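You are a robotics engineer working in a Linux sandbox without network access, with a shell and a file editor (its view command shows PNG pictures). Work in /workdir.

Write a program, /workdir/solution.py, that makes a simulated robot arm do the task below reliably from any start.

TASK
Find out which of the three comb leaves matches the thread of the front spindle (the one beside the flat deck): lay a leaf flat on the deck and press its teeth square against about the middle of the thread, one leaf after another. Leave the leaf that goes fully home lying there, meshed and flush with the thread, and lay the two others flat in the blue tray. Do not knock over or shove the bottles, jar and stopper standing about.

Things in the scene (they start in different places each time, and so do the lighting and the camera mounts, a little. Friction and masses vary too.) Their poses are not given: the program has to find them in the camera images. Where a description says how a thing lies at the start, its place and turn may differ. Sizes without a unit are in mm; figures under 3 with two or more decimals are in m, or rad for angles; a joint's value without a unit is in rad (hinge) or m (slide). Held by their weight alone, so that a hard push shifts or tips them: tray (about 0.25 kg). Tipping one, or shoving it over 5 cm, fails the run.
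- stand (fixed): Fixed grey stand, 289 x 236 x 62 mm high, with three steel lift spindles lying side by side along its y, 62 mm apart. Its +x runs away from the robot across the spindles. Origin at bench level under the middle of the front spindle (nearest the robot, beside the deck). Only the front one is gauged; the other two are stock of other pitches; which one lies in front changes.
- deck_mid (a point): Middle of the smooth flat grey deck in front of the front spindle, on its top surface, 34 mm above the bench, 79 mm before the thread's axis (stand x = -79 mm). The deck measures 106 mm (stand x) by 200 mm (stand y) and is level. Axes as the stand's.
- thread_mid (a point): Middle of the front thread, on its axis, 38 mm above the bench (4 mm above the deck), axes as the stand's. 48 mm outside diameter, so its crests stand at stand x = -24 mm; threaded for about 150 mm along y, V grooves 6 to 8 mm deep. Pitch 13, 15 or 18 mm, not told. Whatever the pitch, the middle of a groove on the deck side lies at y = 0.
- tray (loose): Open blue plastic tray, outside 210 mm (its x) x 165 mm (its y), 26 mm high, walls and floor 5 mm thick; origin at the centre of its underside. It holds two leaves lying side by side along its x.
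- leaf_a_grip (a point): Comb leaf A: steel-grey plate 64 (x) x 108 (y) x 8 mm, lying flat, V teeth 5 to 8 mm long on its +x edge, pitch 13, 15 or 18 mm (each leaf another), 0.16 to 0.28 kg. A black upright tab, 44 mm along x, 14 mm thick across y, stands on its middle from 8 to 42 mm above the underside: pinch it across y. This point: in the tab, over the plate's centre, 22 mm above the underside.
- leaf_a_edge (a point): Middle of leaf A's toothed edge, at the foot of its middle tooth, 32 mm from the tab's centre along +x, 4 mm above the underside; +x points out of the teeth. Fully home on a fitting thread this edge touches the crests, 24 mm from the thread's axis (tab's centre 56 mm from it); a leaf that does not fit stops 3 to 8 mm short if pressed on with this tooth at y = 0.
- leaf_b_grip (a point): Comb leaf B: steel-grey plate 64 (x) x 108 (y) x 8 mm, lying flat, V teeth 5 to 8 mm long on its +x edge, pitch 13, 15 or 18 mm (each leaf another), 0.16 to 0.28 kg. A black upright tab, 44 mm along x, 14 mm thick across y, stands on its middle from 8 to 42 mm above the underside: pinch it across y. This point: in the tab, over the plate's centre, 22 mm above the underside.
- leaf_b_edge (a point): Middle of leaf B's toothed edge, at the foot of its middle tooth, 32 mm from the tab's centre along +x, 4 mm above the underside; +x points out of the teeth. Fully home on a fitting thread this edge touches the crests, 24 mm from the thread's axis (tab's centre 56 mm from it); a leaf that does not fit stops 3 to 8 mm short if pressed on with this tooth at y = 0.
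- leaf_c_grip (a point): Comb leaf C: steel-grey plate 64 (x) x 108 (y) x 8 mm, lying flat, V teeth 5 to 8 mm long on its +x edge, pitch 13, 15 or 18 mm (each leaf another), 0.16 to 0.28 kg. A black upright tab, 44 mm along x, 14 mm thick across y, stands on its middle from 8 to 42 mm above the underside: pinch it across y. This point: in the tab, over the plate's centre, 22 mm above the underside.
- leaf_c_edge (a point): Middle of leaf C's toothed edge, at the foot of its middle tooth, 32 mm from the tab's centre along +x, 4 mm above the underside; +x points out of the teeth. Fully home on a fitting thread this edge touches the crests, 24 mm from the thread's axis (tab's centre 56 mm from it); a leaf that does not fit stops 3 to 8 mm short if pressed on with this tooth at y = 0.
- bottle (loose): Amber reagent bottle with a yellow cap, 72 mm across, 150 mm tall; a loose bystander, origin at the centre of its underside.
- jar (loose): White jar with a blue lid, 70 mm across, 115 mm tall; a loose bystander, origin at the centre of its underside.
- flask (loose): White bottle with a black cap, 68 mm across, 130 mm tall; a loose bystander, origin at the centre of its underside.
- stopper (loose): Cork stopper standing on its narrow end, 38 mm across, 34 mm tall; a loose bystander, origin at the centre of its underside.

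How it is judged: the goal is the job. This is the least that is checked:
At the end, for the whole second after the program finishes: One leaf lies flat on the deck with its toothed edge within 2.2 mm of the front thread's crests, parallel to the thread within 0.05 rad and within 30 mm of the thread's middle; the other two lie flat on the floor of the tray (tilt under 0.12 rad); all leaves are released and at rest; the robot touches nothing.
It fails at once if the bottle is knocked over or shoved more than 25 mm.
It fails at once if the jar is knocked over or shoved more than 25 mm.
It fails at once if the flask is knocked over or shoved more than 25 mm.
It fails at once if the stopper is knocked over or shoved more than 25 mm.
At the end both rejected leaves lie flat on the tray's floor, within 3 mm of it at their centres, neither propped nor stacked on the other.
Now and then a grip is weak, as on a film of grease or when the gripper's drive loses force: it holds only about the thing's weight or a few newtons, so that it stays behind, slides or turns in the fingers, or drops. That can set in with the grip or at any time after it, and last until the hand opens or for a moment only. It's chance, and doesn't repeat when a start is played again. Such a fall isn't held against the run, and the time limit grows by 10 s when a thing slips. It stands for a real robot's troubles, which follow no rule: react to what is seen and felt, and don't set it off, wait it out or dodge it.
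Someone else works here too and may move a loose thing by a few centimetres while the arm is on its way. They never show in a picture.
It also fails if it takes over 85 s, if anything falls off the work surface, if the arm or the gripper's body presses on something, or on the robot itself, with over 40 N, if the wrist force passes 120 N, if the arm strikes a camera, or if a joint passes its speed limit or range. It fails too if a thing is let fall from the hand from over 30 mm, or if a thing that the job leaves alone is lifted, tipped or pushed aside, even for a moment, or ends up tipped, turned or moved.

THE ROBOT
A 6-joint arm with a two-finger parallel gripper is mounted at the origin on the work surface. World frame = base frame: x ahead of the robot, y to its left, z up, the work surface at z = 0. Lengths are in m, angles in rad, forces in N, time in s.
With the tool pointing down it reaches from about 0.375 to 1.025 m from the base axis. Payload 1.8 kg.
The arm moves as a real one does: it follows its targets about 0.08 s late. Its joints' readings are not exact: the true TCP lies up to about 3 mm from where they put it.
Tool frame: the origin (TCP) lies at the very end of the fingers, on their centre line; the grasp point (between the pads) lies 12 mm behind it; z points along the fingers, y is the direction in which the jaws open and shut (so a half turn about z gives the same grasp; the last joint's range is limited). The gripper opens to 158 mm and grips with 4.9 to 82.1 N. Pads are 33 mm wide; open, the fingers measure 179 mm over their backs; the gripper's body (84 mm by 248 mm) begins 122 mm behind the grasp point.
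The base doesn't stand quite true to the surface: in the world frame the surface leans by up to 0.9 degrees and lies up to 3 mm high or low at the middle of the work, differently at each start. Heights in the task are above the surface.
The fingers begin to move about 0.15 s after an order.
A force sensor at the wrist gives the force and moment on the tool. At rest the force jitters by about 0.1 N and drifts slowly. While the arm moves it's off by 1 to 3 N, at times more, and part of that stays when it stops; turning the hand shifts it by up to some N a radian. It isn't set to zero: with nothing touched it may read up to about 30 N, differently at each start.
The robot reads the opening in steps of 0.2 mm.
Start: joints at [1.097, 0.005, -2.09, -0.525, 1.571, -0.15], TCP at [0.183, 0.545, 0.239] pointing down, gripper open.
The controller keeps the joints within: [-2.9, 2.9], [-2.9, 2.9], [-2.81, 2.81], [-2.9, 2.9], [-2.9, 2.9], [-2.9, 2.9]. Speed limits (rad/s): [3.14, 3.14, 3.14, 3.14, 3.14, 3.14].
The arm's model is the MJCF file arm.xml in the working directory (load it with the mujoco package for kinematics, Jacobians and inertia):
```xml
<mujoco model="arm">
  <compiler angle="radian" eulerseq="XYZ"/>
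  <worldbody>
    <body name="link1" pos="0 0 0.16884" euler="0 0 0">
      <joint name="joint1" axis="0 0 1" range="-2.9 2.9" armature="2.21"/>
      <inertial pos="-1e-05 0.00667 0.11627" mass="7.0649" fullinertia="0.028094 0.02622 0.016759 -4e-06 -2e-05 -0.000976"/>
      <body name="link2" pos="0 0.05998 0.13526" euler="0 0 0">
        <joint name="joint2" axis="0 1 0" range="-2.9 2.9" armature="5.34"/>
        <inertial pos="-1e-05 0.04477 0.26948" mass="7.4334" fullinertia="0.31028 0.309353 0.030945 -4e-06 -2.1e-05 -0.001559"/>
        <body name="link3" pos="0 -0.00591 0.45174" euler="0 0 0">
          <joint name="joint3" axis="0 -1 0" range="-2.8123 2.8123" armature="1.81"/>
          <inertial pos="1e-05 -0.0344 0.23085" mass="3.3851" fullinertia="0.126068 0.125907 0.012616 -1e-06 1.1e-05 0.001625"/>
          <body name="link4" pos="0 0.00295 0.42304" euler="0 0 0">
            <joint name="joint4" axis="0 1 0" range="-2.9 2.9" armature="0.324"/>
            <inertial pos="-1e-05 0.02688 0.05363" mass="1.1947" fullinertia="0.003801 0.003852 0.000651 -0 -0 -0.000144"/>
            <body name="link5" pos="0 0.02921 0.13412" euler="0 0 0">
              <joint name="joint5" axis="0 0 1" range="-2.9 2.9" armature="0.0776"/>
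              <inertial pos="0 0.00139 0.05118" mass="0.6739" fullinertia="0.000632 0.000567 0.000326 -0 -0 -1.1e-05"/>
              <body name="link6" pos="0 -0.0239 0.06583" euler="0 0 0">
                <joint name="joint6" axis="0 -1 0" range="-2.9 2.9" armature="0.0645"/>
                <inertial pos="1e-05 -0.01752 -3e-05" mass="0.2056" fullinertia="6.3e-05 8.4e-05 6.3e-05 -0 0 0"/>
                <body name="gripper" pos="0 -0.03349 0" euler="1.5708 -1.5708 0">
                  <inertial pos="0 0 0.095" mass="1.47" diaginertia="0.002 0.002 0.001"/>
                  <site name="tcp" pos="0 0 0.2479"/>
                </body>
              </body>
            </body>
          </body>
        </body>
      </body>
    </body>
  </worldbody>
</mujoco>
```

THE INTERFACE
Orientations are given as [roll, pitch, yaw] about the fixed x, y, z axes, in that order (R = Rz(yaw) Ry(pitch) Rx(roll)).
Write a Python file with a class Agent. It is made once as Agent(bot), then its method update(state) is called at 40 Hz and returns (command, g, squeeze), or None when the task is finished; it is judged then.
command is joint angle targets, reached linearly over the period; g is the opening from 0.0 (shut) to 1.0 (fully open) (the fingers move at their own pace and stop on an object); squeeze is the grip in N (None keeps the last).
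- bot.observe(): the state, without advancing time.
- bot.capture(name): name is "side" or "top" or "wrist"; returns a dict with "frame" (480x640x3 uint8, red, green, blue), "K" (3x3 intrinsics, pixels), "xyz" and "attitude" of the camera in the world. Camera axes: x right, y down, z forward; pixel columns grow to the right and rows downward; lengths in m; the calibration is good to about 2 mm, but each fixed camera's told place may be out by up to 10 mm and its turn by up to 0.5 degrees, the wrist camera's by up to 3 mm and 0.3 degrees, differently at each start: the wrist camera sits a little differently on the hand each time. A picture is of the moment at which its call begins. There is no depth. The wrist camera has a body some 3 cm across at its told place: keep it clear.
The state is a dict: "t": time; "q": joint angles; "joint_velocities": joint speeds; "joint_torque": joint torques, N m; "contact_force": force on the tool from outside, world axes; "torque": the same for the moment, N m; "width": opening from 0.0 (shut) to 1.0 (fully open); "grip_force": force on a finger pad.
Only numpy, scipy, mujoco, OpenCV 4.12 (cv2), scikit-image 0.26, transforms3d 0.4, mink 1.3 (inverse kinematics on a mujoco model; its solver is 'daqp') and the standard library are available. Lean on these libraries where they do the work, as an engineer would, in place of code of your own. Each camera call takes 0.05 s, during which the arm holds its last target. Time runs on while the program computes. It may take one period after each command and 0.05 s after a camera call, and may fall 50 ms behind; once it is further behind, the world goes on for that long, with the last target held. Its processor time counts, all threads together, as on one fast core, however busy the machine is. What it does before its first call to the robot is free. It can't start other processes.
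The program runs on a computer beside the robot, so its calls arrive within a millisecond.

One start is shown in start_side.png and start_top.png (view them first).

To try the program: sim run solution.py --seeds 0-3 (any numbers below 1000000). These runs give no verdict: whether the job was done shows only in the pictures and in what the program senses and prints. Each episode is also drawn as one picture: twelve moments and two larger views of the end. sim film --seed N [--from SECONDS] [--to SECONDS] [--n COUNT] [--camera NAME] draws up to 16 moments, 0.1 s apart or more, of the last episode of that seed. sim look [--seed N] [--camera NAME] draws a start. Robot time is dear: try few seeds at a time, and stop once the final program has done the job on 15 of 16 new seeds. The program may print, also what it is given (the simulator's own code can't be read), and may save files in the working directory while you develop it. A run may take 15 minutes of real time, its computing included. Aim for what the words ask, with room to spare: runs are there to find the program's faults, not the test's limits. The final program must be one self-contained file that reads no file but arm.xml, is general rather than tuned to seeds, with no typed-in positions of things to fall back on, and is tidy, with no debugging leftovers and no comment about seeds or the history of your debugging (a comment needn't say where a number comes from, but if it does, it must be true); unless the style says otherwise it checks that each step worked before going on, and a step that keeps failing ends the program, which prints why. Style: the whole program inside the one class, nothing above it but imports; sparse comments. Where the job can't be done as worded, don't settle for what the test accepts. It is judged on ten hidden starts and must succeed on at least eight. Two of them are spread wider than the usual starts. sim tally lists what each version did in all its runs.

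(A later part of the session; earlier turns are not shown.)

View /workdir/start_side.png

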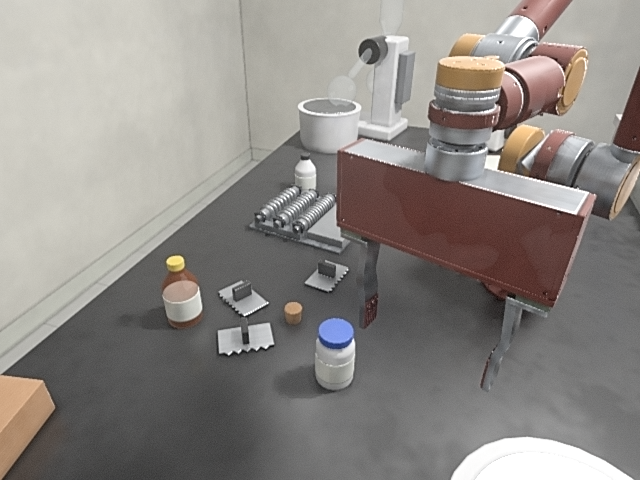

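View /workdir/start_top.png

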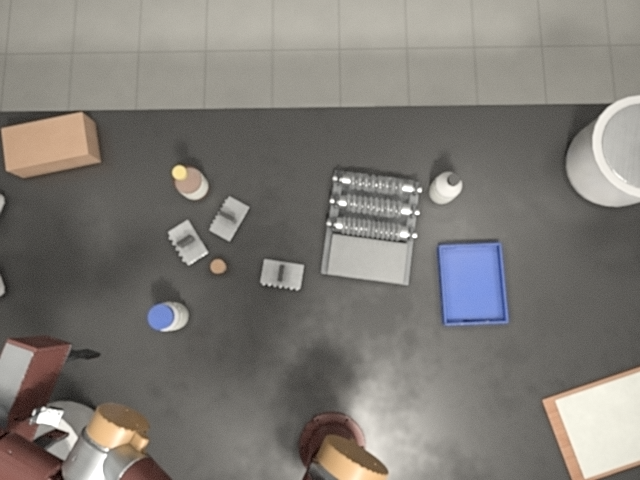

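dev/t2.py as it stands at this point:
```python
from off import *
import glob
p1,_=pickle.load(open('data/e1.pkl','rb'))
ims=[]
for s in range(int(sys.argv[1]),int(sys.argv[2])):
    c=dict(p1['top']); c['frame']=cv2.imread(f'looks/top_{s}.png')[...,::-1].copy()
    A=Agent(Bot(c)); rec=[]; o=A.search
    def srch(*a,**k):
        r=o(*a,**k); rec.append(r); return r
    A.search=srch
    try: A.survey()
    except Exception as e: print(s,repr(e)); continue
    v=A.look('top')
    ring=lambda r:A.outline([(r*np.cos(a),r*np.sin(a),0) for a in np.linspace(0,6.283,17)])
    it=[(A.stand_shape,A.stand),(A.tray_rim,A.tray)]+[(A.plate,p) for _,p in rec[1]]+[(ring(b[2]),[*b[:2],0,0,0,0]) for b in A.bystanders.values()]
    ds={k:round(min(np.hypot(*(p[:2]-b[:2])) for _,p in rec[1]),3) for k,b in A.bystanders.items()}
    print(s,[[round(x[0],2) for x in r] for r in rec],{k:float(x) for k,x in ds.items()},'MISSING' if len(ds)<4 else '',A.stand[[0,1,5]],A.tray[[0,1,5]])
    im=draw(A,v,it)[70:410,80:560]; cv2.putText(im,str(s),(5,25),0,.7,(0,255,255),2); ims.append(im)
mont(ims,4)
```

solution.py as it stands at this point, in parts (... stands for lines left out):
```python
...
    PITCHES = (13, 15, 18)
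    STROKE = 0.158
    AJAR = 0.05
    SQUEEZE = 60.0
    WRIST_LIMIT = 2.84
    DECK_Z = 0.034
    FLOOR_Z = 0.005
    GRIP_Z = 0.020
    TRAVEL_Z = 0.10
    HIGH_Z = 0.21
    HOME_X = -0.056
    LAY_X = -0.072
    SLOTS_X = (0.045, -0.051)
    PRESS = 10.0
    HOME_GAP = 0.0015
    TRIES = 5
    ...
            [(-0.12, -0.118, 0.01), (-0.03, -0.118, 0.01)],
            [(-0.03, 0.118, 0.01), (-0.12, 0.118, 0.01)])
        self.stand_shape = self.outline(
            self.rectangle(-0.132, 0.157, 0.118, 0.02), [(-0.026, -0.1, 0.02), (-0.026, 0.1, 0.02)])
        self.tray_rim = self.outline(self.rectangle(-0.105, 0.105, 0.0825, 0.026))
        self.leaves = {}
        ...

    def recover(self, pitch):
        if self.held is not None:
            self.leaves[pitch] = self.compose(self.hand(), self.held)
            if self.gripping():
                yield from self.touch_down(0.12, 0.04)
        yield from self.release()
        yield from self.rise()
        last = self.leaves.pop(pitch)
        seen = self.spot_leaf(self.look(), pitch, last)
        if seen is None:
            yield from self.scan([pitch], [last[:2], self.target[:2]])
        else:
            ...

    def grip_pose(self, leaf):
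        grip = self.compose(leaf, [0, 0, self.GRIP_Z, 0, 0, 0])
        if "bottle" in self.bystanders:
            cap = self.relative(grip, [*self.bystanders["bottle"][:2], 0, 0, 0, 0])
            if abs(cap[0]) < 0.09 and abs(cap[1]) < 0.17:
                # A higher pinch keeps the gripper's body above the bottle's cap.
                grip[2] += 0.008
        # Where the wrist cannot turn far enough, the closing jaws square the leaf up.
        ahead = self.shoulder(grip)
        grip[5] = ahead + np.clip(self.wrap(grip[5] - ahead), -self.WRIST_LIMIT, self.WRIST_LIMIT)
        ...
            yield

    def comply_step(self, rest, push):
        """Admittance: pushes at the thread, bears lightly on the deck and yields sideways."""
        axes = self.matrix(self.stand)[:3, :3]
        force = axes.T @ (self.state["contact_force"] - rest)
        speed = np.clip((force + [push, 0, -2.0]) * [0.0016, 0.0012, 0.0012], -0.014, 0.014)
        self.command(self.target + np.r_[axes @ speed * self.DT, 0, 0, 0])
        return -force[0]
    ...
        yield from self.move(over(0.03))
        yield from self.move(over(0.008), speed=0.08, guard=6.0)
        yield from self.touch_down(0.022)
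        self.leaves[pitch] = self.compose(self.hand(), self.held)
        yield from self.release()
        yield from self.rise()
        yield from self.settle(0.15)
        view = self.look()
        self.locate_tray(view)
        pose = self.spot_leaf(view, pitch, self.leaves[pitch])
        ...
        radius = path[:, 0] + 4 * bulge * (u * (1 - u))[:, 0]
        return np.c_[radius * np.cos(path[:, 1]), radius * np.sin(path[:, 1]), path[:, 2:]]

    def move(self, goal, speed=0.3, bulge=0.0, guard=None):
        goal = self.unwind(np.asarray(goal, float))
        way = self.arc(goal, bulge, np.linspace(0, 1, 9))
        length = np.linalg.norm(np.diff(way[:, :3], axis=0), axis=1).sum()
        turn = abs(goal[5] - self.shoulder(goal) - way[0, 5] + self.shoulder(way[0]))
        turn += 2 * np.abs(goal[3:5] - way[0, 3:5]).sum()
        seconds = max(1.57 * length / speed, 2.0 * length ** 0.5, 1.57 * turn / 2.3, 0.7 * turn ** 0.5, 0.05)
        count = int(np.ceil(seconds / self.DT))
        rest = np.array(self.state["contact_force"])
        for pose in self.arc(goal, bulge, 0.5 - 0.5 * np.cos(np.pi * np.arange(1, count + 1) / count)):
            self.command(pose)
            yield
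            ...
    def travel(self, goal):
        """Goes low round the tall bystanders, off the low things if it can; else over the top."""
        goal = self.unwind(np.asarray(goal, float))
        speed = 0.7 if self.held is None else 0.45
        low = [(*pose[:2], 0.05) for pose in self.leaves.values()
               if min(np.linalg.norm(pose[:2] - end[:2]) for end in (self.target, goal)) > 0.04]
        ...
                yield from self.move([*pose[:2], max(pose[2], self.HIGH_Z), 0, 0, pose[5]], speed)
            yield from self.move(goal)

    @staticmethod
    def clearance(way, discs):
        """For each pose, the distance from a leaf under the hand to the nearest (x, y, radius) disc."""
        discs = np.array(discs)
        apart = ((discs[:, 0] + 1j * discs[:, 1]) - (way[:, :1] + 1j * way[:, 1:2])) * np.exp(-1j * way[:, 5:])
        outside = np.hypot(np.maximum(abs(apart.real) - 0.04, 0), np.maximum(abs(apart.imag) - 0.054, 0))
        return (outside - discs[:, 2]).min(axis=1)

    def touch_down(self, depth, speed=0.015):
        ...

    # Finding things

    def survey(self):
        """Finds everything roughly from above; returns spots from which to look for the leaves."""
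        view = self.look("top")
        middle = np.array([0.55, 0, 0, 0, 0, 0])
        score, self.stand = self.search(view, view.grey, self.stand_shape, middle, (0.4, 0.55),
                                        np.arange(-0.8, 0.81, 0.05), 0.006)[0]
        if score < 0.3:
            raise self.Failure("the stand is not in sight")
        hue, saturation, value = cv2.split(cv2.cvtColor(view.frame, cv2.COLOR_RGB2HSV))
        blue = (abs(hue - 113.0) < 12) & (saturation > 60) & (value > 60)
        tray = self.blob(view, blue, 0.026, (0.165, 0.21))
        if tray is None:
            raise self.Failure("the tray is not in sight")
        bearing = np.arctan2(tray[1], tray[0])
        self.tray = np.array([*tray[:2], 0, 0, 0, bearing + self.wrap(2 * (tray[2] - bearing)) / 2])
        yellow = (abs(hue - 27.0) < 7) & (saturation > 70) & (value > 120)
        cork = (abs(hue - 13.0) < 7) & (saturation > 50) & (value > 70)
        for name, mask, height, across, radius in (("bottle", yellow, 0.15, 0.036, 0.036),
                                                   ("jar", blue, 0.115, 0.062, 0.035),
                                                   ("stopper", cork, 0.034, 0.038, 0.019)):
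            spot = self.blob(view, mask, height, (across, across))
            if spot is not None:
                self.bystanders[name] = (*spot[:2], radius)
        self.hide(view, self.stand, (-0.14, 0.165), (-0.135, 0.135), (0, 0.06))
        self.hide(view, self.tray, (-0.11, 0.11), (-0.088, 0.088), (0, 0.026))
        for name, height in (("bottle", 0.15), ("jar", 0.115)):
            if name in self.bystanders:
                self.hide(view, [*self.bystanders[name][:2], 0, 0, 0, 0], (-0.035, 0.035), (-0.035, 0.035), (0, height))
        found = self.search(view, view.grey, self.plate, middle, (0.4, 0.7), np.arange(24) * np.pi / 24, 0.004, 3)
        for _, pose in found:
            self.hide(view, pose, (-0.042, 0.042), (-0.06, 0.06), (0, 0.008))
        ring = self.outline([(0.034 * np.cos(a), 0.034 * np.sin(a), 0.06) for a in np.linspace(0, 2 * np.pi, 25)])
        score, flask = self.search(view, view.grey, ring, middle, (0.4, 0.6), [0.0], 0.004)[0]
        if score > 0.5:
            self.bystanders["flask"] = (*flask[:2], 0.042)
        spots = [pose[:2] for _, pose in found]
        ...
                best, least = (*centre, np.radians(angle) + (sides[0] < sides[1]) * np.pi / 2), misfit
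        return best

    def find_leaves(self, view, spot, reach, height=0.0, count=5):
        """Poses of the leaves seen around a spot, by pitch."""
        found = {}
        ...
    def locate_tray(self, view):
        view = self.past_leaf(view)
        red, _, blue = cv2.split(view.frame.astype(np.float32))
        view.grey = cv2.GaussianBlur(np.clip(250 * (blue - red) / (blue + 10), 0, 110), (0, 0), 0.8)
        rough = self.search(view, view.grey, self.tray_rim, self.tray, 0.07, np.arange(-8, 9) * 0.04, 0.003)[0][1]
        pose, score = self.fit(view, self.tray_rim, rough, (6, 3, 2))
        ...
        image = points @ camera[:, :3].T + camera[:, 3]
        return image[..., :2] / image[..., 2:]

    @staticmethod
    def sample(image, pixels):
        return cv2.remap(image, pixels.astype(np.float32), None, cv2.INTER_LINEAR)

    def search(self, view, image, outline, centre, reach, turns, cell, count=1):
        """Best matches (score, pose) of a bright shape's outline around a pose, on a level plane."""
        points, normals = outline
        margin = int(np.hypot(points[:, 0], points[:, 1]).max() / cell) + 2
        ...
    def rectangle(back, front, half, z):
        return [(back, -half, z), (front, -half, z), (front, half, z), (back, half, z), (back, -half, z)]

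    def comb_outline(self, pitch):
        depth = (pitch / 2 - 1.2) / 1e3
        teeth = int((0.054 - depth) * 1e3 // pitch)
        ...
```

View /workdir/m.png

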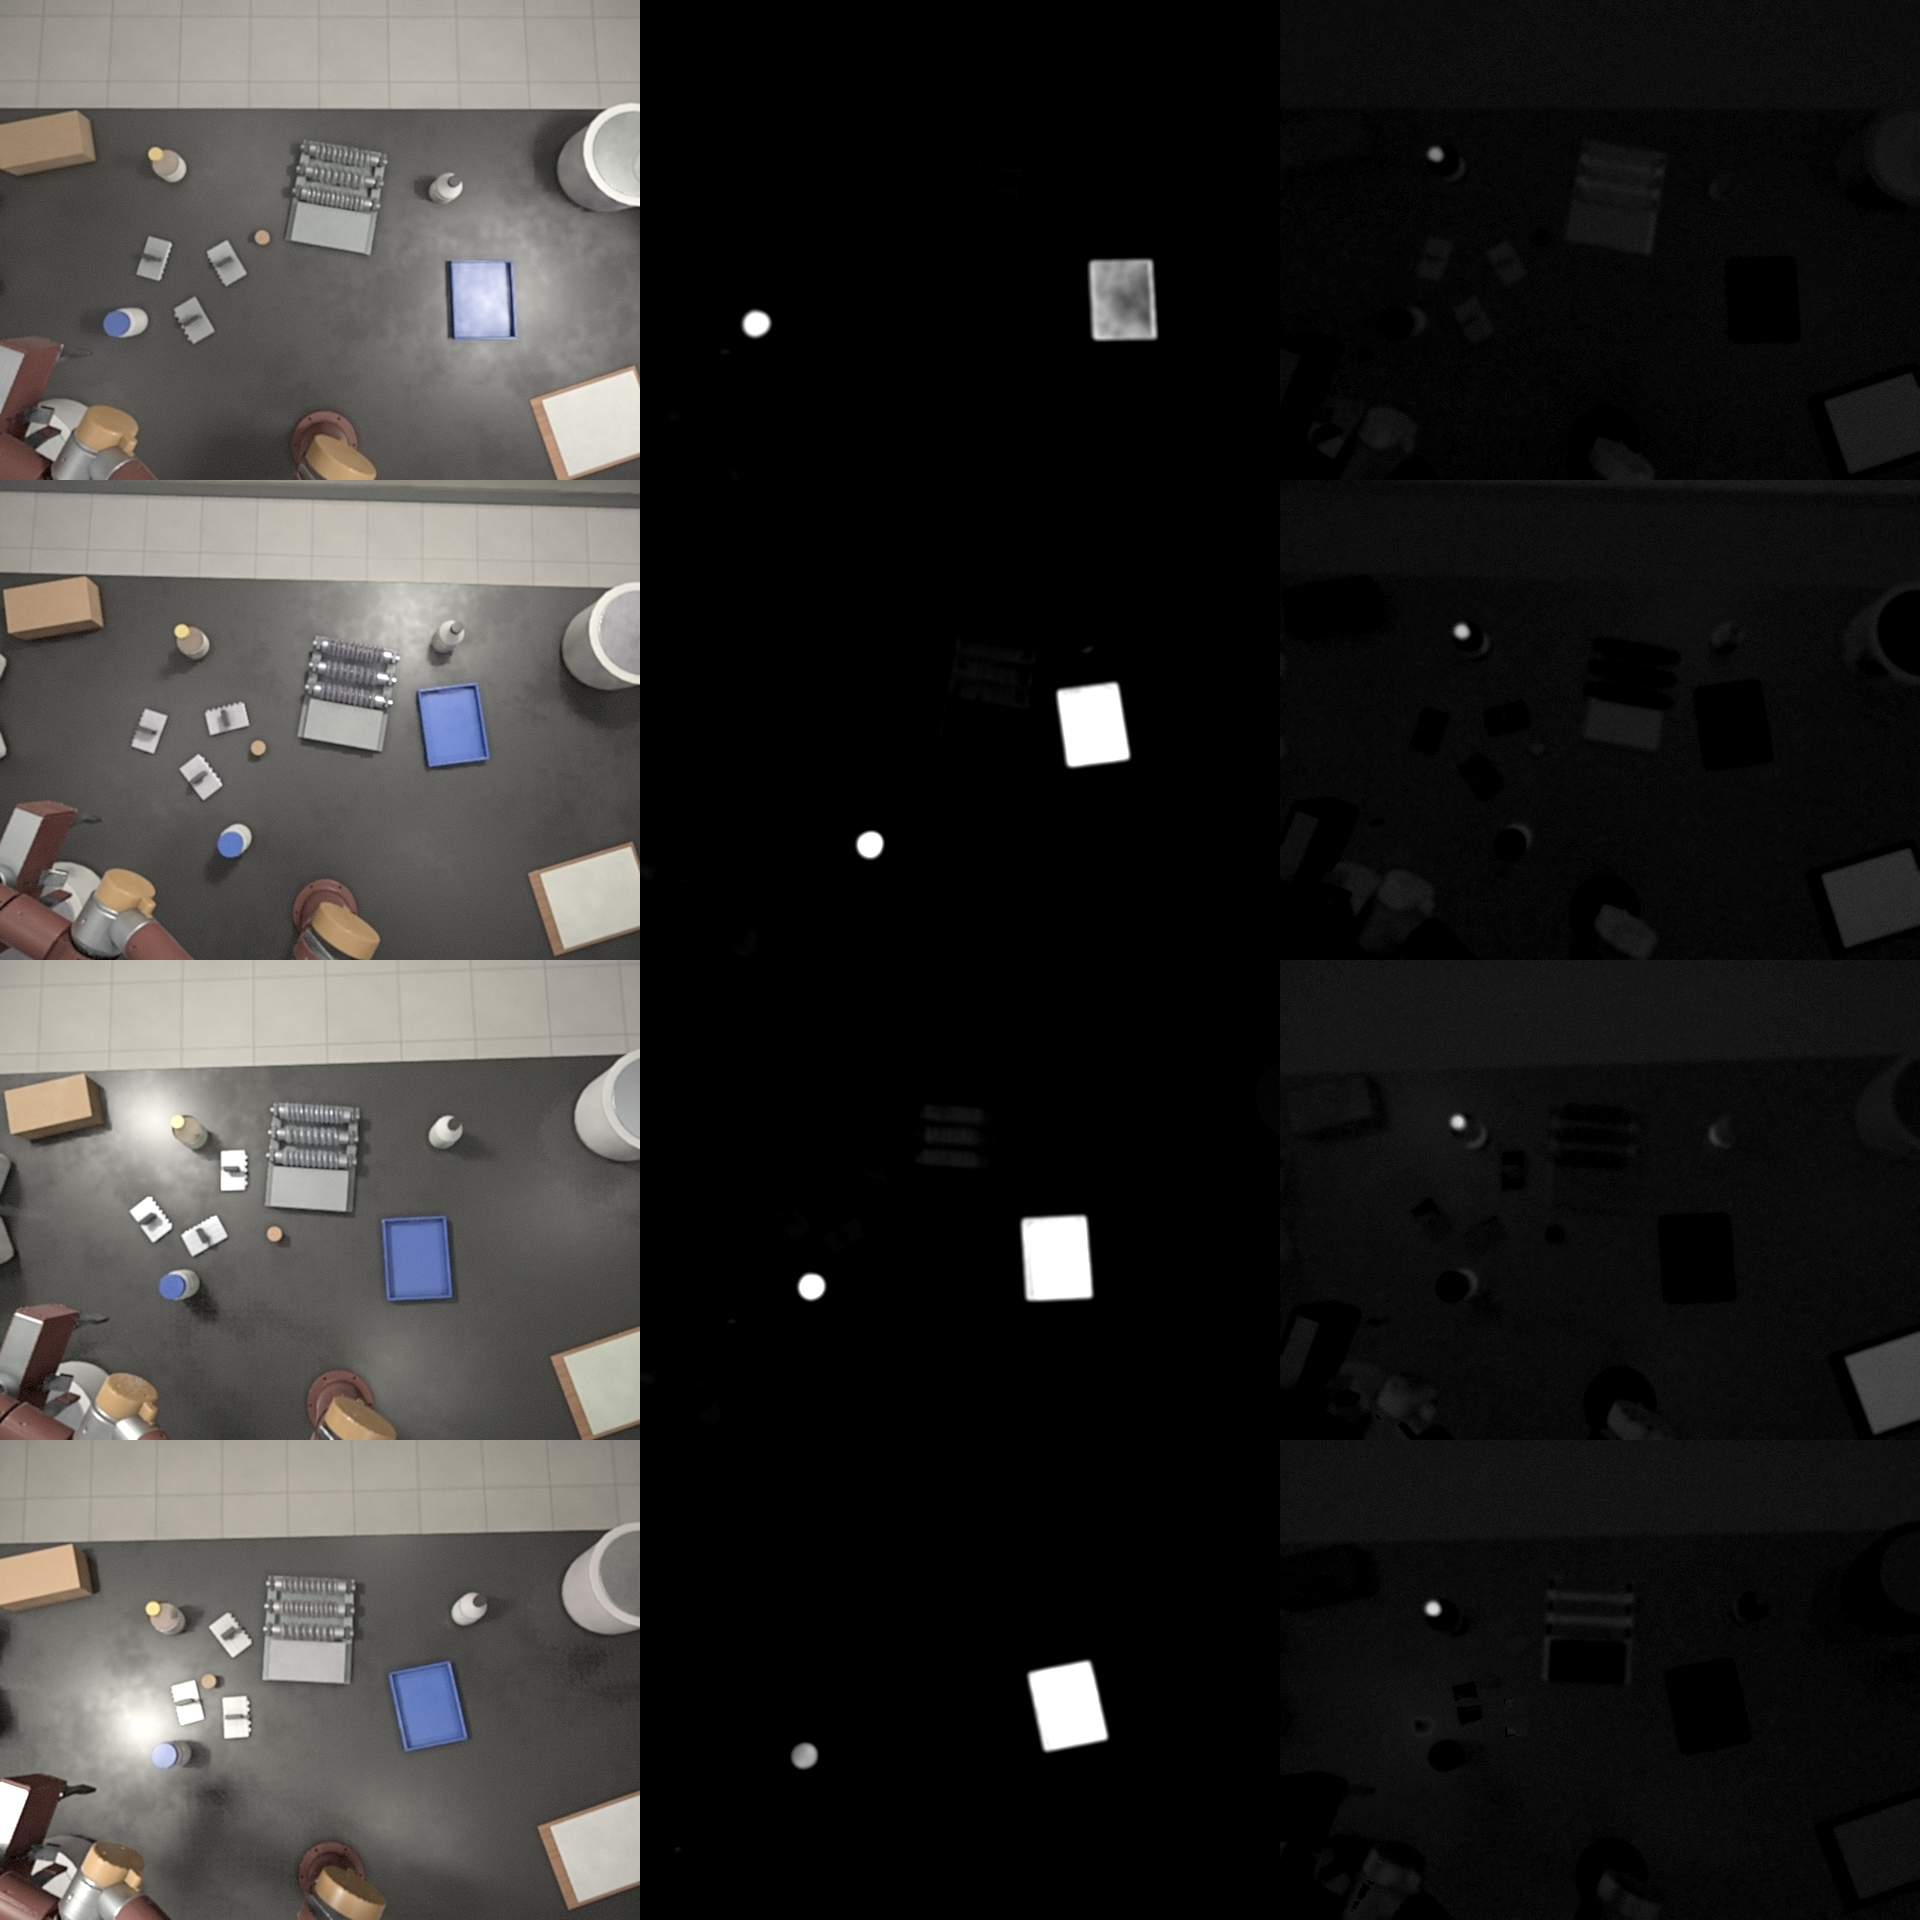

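```bash
cd /workdir; python - <<'E'
s=open('solution.py').read()
a=s.index('    def survey(self):'); b=s.index('    def find_leaves(')
s=s[:a]+'''    def survey(self):
        """Finds everything roughly from above; returns spots from which to look for the leaves."""
        view = self.look("top")
        red, green, blue = cv2.split(view.frame.astype(np.float32))
        self.hide(view, np.zeros(6), (-0.12, 0.12), (-0.12, 0.12), (0, 0.3))

        def best(image, outline, turns=(0.0,), cell=0.003, count=1):
            return self.search(view, image, outline, np.array([0.56, 0, 0, 0, 0, 0]), (0.44, 0.68), turns, cell, count)

        score, self.tray = best(blue - red, self.tray_rim, np.arange(-20, 20) * np.pi / 40, 0.007)[0]
        if score < 0.4:
            raise self.Failure("the tray is not in sight")
        self.hide(view, self.tray, (-0.11, 0.11), (-0.088, 0.088), (0, 0.026))
        score, self.stand = best(view.grey, self.stand_shape, np.arange(-16, 17) * 0.05, 0.006)[0]
        if score < 0.3:
            raise self.Failure("the stand is not in sight")
        self.hide(view, self.stand, (-0.135, 0.16), (-0.122, 0.122), (0, 0.05))
        leaves = [pose for _, pose in best(view.grey, self.plate, np.arange(24) * np.pi / 24, 0.004, 3)]
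        # Name, radius, height, and the discs to know it by: (channel, radius, height).
        for name, radius, height, marks in (
                ("bottle", 0.036, 0.15, [(2 * green - red - blue, 0.017, 0.15)]),
                ("jar", 0.035, 0.115, [(blue - red, 0.031, 0.115)]),
                ("stopper", 0.019, 0.034, [(red - blue, 0.019, 0.034)]),
                ("flask", 0.042, 0.13, [(view.grey, 0.034, 0.06), (-view.grey, 0.015, 0.13)])):
            if name == "flask":
                for pose in leaves:
                    self.hide(view, pose, (-0.042, 0.042), (-0.06, 0.06), (0, 0.008))
            score, pose = max((best(image, self.circle(*disc))[0] for image, *disc in marks), key=lambda hit: hit[0])
            if score > 0.4:
                self.bystanders[name] = (*pose[:2], radius)
                self.hide(view, pose, (-radius, radius), (-radius, radius), (0, height))
        return [np.mean(leaves, axis=0)[:2], *(pose[:2] for pose in leaves)]

'''+s[b:]
s=s.replace('''    def comb_outline(''','''    @staticmethod
    def circle(radius, z):
        angles = np.linspace(0, 2 * np.pi, 32, endpoint=False)
        normals = np.c_[np.cos(angles), np.sin(angles), 0 * angles]
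        return radius * normals + [0, 0, z], normals

    def comb_outline(''')
s=s.replace('''            self.rectangle(-0.132, 0.157, 0.118, 0.02), [(-0.026, -0.1, 0.02), (-0.026, 0.1, 0.02)])''','''            self.rectangle(-0.132, 0.157, 0.118, 0.02), self.rectangle(-0.132, -0.026, 0.104, 0.02))''')
s=s.replace("np.clip(250 * (blue - red) / (blue + 10), 0, 110)","blue - red")
# press, grip, profile
s=s.replace("SQUEEZE = 60.0","SQUEEZE = 80.0").replace("GRIP_Z = 0.020","GRIP_Z = 0.015").replace("PRESS = 10.0","PRESS = 9.0")
s=s.replace('''        """Admittance: pushes at the thread, bears lightly on the deck and yields sideways."""''','''        """Admittance: pushes at the thread, yields sideways, and bears down so that the leaf stays flat."""''')
s=s.replace("speed = np.clip((force + [push, 0, -2.0]) *","down = 2.5 + np.clip(-force[0], 0, push)\n        speed = np.clip((force + [push, 0, -down]) *")
s=s.replace('''        if "bottle" in self.bystanders:
            cap = self.relative(grip, [*self.bystanders["bottle"][:2], 0, 0, 0, 0])
            if abs(cap[0]) < 0.09 and abs(cap[1]) < 0.17:
                # A higher pinch keeps the gripper's body above the bottle's cap.
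                grip[2] += 0.008
''','''        cap = self.relative(grip, [*self.bystanders.get("bottle", grip)[:2], 0, 0, 0, 0])
        if abs(cap[0]) < 0.08 and abs(cap[1]) < 0.165 and grip[2] < 0.035:
            # A higher pinch keeps the gripper's body above the bottle's cap.
            grip[2] += 0.009
''')
s=s.replace("seconds = max(1.57 * length / speed, 2.0 * length ** 0.5, 1.57 * turn / 2.3, 0.7 * turn ** 0.5, 0.05)","seconds = max(1.875 * length / speed, 1.25 * length ** (1 / 3), 1.875 * turn / 2.6, 0.8 * turn ** 0.5, 0.05)")
s=s.replace("        for pose in self.arc(goal, bulge, 0.5 - 0.5 * np.cos(np.pi * np.arange(1, count + 1) / count)):","        u = np.arange(1, count + 1) / count\n        for pose in self.arc(goal, bulge, u ** 3 * (10 - 15 * u + 6 * u ** 2)):")
s=s.replace("speed = 0.7 if self.held is None else 0.45","speed = 0.8 if self.held is None else 0.5").replace("def move(self, goal, speed=0.3","def move(self, goal, speed=0.4")
s=s.replace('''            self.leaves[pitch] = self.compose(self.hand(), self.held)
            if self.gripping():
                yield from self.touch_down(0.12, 0.04)
        yield from self.release()
        yield from self.rise()
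''','''            if self.gripping():
                yield from self.touch_down(0.12, 0.04)
            self.leaves[pitch] = self.compose(self.hand(), self.held)
        yield from self.release()
        yield from self.rise()
        yield from self.settle()
''')
open('solution.py','w').write(s)
t=open('dev/t2.py').read().replace("rec[1]","rec[2]")
open('dev/t2.py','w').write(t)
E
python dev/t2.py 10 34 | cut -c1-110; python dev/t2.py 34 58
```

View /workdir/m.png

```text
10 [[0.95], [0.87], [0.96, 0.95, 0.91], [0.92], [0.94], [0.85], [0.86], [0.74]] {'bottle': 0.157, 'jar': 0.112
11 [[0.96], [0.87], [0.96, 0.96, 0.93], [0.9], [0.96], [0.87], [0.84], [0.69]] {'bottle': 0.138, 'jar': 0.199,
12 [[0.94], [0.9], [0.96, 0.95, 0.94], [0.86], [0.94], [0.86], [0.75], [0.75]] {'bottle': 0.125, 'jar': 0.207,
13 [[0.95], [0.89], [0.96, 0.94, 0.94], [0.82], [0.92], [0.85], [0.85], [0.69]] {'bottle': 0.187, 'jar': 0.195
14 [[0.95], [0.85], [0.96, 0.95, 0.93], [0.81], [0.95], [0.88], [0.83], [0.69]] {'bottle': 0.151, 'jar': 0.185
15 [[0.95], [0.78], [0.95, 0.94, 0.94], [0.86], [0.95], [0.85], [0.67], [0.72]] {'bottle': 0.137, 'jar': 0.128
16 [[0.94], [0.78], [0.96, 0.93, 0.93], [0.88], [0.95], [0.82], [0.82], [0.72]] {'bottle': 0.132, 'jar': 0.121
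17 [[0.94], [0.88], [0.95, 0.94, 0.94], [0.84], [0.86], [0.88], [0.87], [0.73]] {'bottle': 0.316, 'jar': 0.125
18 [[0.96], [0.84], [0.96, 0.95, 0.95], [0.88], [0.97], [0.88], [0.86], [0.73]] {'bottle': 0.114, 'jar': 0.184
19 [[0.91], [0.83], [0.95, 0.94, 0.94], [0.72], [0.92], [0.84], [0.83], [0.74]] {'bottle': 0.244, 'jar': 0.155
20 [[0.94], [0.9], [0.96, 0.94, 0.94], [0.85], [0.95], [0.87], [0.81], [0.67]] {'bottle': 0.165, 'jar': 0.133,
21 [[0.95], [0.83], [0.95, 0.95, 0.94], [0.74], [0.92], [0.87], [0.81], [0.62]] {'bottle': 0.114, 'jar': 0.149
22 [[0.94], [0.88], [0.97, 0.96, 0.93], [0.83], [0.95], [0.87], [0.79], [0.7]] {'bottle': 0.204, 'jar': 0.118,
23 [[0.95], [0.57], [0.95, 0.95, 0.94], [0.83], [0.95], [0.88], [0.71], [0.72]] {'bottle': 0.21, 'jar': 0.193,
24 [[0.94], [0.89], [0.96, 0.95, 0.93], [0.84], [0.93], [0.85], [0.78], [0.71]] {'bottle': 0.196, 'jar': 0.126
25 [[0.92], [0.81], [0.96, 0.93, 0.93], [0.76], [0.93], [0.86], [0.57], [0.8]] {'bottle': 0.238, 'jar': 0.127,
26 [[0.95], [0.87], [0.95, 0.94, 0.93], [0.91], [0.95], [0.86], [0.84], [0.69]] {'bottle': 0.153, 'jar': 0.118
27 [[0.95], [0.75], [0.95, 0.94, 0.94], [0.88], [0.93], [0.88], [0.78], [0.69]] {'bottle': 0.234, 'jar': 0.144
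28 [[0.94], [0.81], [0.96, 0.95, 0.92], [0.73], [0.94], [0.84], [0.58], [0.88]] {'bottle': 0.099, 'jar': 0.111
29 [[0.95], [0.89], [0.97, 0.94, 0.93], [0.83], [0.95], [0.89], [0.8], [0.75]] {'bottle': 0.14, 'jar': 0.139, 
30 [[0.93], [0.88], [0.96, 0.95, 0.93], [0.87], [0.94], [0.85], [0.8], [0.75]] {'bottle': 0.199, 'jar': 0.13, 
31 [[0.96], [0.84], [0.94, 0.94, 0.94], [0.81], [0.95], [0.9], [0.85], [0.61]] {'bottle': 0.174, 'jar': 0.14, 
32 [[0.95], [0.89], [0.96, 0.93, 0.9], [0.87], [0.85], [0.86], [0.86], [0.72]] {'bottle': 0.16, 'jar': 0.14, '
33 [[0.95], [0.86], [0.95, 0.93, 0.93], [0.88], [0.92], [0.86], [0.86], [0.68]] {'bottle': 0.251, 'jar': 0.123
34 [[0.92], [0.85], [0.93, 0.92, 0.91], [0.8], [0.94], [0.87], [0.69], [0.7]] {'bottle': 0.126, 'jar': 0.132, 'stopper': 0.107, 'flask': 0.55}  [0.512 0.024 0.05 ] [ 0.588 -0.322  0.   ]
35 [[0.95], [0.83], [0.95, 0.95, 0.93], [0.85], [0.96], [0.85], [0.85], [0.62]] {'bottle': 0.148, 'jar': 0.142, 'stopper': 0.12, 'flask': 0.477}  [ 0.626 -0.162  0.2  ] [ 0.462  -0.413  -0.0785]
36 [[0.95], [0.73], [0.95, 0.94, 0.93], [0.88], [0.94], [0.85], [0.78], [0.69]] {'bottle': 0.173, 'jar': 0.235, 'stopper': 0.123, 'flask': 0.538}  [ 0.59  -0.054 -0.05 ] [ 0.511 -0.371  0.   ]
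37 [[0.95], [0.86], [0.96, 0.94, 0.93], [0.91], [0.73], [0.88], [0.85], [0.73]] {'bottle': 0.121, 'jar': 0.193, 'stopper': 0.129, 'flask': 0.618}  [ 0.668 -0.018  0.05 ] [ 0.42   -0.42   -0.0785]
38 [[0.94], [0.84], [0.96, 0.95, 0.94], [0.88], [0.93], [0.84], [0.56], [0.68]] {'bottle': 0.204, 'jar': 0.152, 'stopper': 0.094, 'flask': 0.499}  [ 0.536 -0.156  0.   ] [ 0.574  -0.448  -0.1571]
39 [[0.93], [0.84], [0.96, 0.96, 0.94], [0.76], [0.95], [0.89], [0.7], [0.7]] {'bottle': 0.127, 'jar': 0.145, 'stopper': 0.119, 'flask': 0.428}  [ 0.698 -0.036 -0.1  ] [ 0.518  -0.357   0.1571]
40 [[0.94], [0.85], [0.95, 0.95, 0.94], [0.9], [0.85], [0.88], [0.86], [0.73]] {'bottle': 0.202, 'jar': 0.168, 'stopper': 0.08, 'flask': 0.42}  [ 0.692 -0.126 -0.2  ] [ 0.476  -0.406  -0.0785]
41 [[0.94], [0.61], [0.96, 0.93, 0.91], [0.85], [0.95], [0.83], [0.78], [0.7]] {'bottle': 0.221, 'jar': 0.154, 'stopper': 0.154, 'flask': 0.49}  [ 0.65 -0.12  0.1 ] [ 0.483  -0.378  -0.1571]
42 [[0.95], [0.83], [0.95, 0.95, 0.94], [0.79], [0.93], [0.86], [0.75], [0.74]] {'bottle': 0.108, 'jar': 0.131, 'stopper': 0.113, 'flask': 0.57}  [0.674 0.    0.05 ] [ 0.392  -0.413  -0.0785]
43 [[0.95], [0.86], [0.95, 0.94, 0.9], [0.88], [0.94], [0.87], [0.87], [0.67]] {'bottle': 0.128, 'jar': 0.186, 'stopper': 0.088, 'flask': 0.513}  [ 0.674 -0.066  0.1  ] [ 0.574 -0.42   0.   ]
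44 [[0.94], [0.89], [0.96, 0.96, 0.95], [0.87], [0.94], [0.88], [0.84], [0.71]] {'bottle': 0.208, 'jar': 0.146, 'stopper': 0.11, 'flask': 0.545}  [ 0.626 -0.006  0.2  ] [ 0.441  -0.273  -0.0785]
45 [[0.94], [0.88], [0.95, 0.94, 0.93], [0.85], [0.96], [0.9], [0.85], [0.67]] {'bottle': 0.13, 'jar': 0.261, 'stopper': 0.138, 'flask': 0.483}  [ 0.59  -0.066  0.1  ] [ 0.441  -0.462   0.0785]
46 [[0.95], [0.87], [0.94, 0.92, 0.92], [0.88], [0.97], [0.88], [0.82], [0.69]] {'bottle': 0.118, 'jar': 0.147, 'stopper': 0.116, 'flask': 0.457}  [ 0.626 -0.162  0.05 ] [ 0.469  -0.427   0.1571]
47 [[0.93], [0.89], [0.97, 0.95, 0.93], [0.81], [0.95], [0.89], [0.82], [0.71]] {'bottle': 0.249, 'jar': 0.182, 'stopper': 0.079, 'flask': 0.458}  [ 0.668 -0.114 -0.15 ] [ 0.518  -0.406   0.1571]
48 [[0.93], [0.92], [0.95, 0.95, 0.93], [0.85], [0.94], [0.88], [0.85], [0.71]] {'bottle': 0.215, 'jar': 0.143, 'stopper': 0.127, 'flask': 0.523}  [ 0.608 -0.12   0.05 ] [ 0.497  -0.469  -0.1571]
49 [[0.92], [0.87], [0.95, 0.95, 0.94], [0.81], [0.94], [0.84], [0.77], [0.69]] {'bottle': 0.173, 'jar': 0.147, 'stopper': 0.082, 'flask': 0.466}  [ 0.506 -0.12   0.05 ] [ 0.434  -0.448   0.0785]
50 [[0.94], [0.88], [0.95, 0.95, 0.9], [0.9], [0.94], [0.88], [0.79], [0.73]] {'bottle': 0.122, 'jar': 0.131, 'stopper': 0.119, 'flask': 0.575}  [ 0.602 -0.024  0.2  ] [ 0.343  -0.399   0.0785]
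51 [[0.95], [0.88], [0.95, 0.95, 0.93], [0.86], [0.94], [0.9], [0.85], [0.71]] {'bottle': 0.131, 'jar': 0.123, 'stopper': 0.092, 'flask': 0.48}  [ 0.506 -0.012 -0.15 ] [ 0.413  -0.371   0.0785]
52 [[0.95], [0.89], [0.95, 0.95, 0.94], [0.85], [0.95], [0.86], [0.8], [0.69]] {'bottle': 0.245, 'jar': 0.12, 'stopper': 0.107, 'flask': 0.605}  [ 0.59  -0.036 -0.2  ] [ 0.567 -0.406  0.   ]
53 [[0.9], [0.84], [0.95, 0.95, 0.94], [0.77], [0.94], [0.86], [0.76], [0.74]] {'bottle': 0.285, 'jar': 0.111, 'stopper': 0.118, 'flask': 0.491}  [ 0.65  -0.102  0.2  ] [ 0.546  -0.413   0.2356]
54 [[0.95], [0.86], [0.95, 0.94, 0.93], [0.83], [0.96], [0.87], [0.83], [0.63]] {'bottle': 0.129, 'jar': 0.193, 'stopper': 0.109, 'flask': 0.494}  [ 0.644 -0.108  0.   ] [ 0.413  -0.378  -0.1571]
55 [[0.95], [0.83], [0.95, 0.95, 0.94], [0.88], [0.94], [0.87], [0.87], [0.67]] {'bottle': 0.19, 'jar': 0.22, 'stopper': 0.1, 'flask': 0.468}  [ 0.56  -0.126 -0.15 ] [ 0.511  -0.364  -0.0785]
56 [[0.95], [0.83], [0.95, 0.95, 0.92], [0.85], [0.95], [0.86], [0.88], [0.66]] {'bottle': 0.122, 'jar': 0.107, 'stopper': 0.127, 'flask': 0.633}  [ 0.656 -0.06   0.1  ] [ 0.511  -0.322  -0.1571]
57 [[0.95], [0.89], [0.95, 0.95, 0.93], [0.91], [0.94], [0.88], [0.86], [0.7]] {'bottle': 0.22, 'jar': 0.128, 'stopper': 0.132, 'flask': 0.5}  [ 0.692 -0.126 -0.05 ] [ 0.518 -0.364  0.   ]
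```

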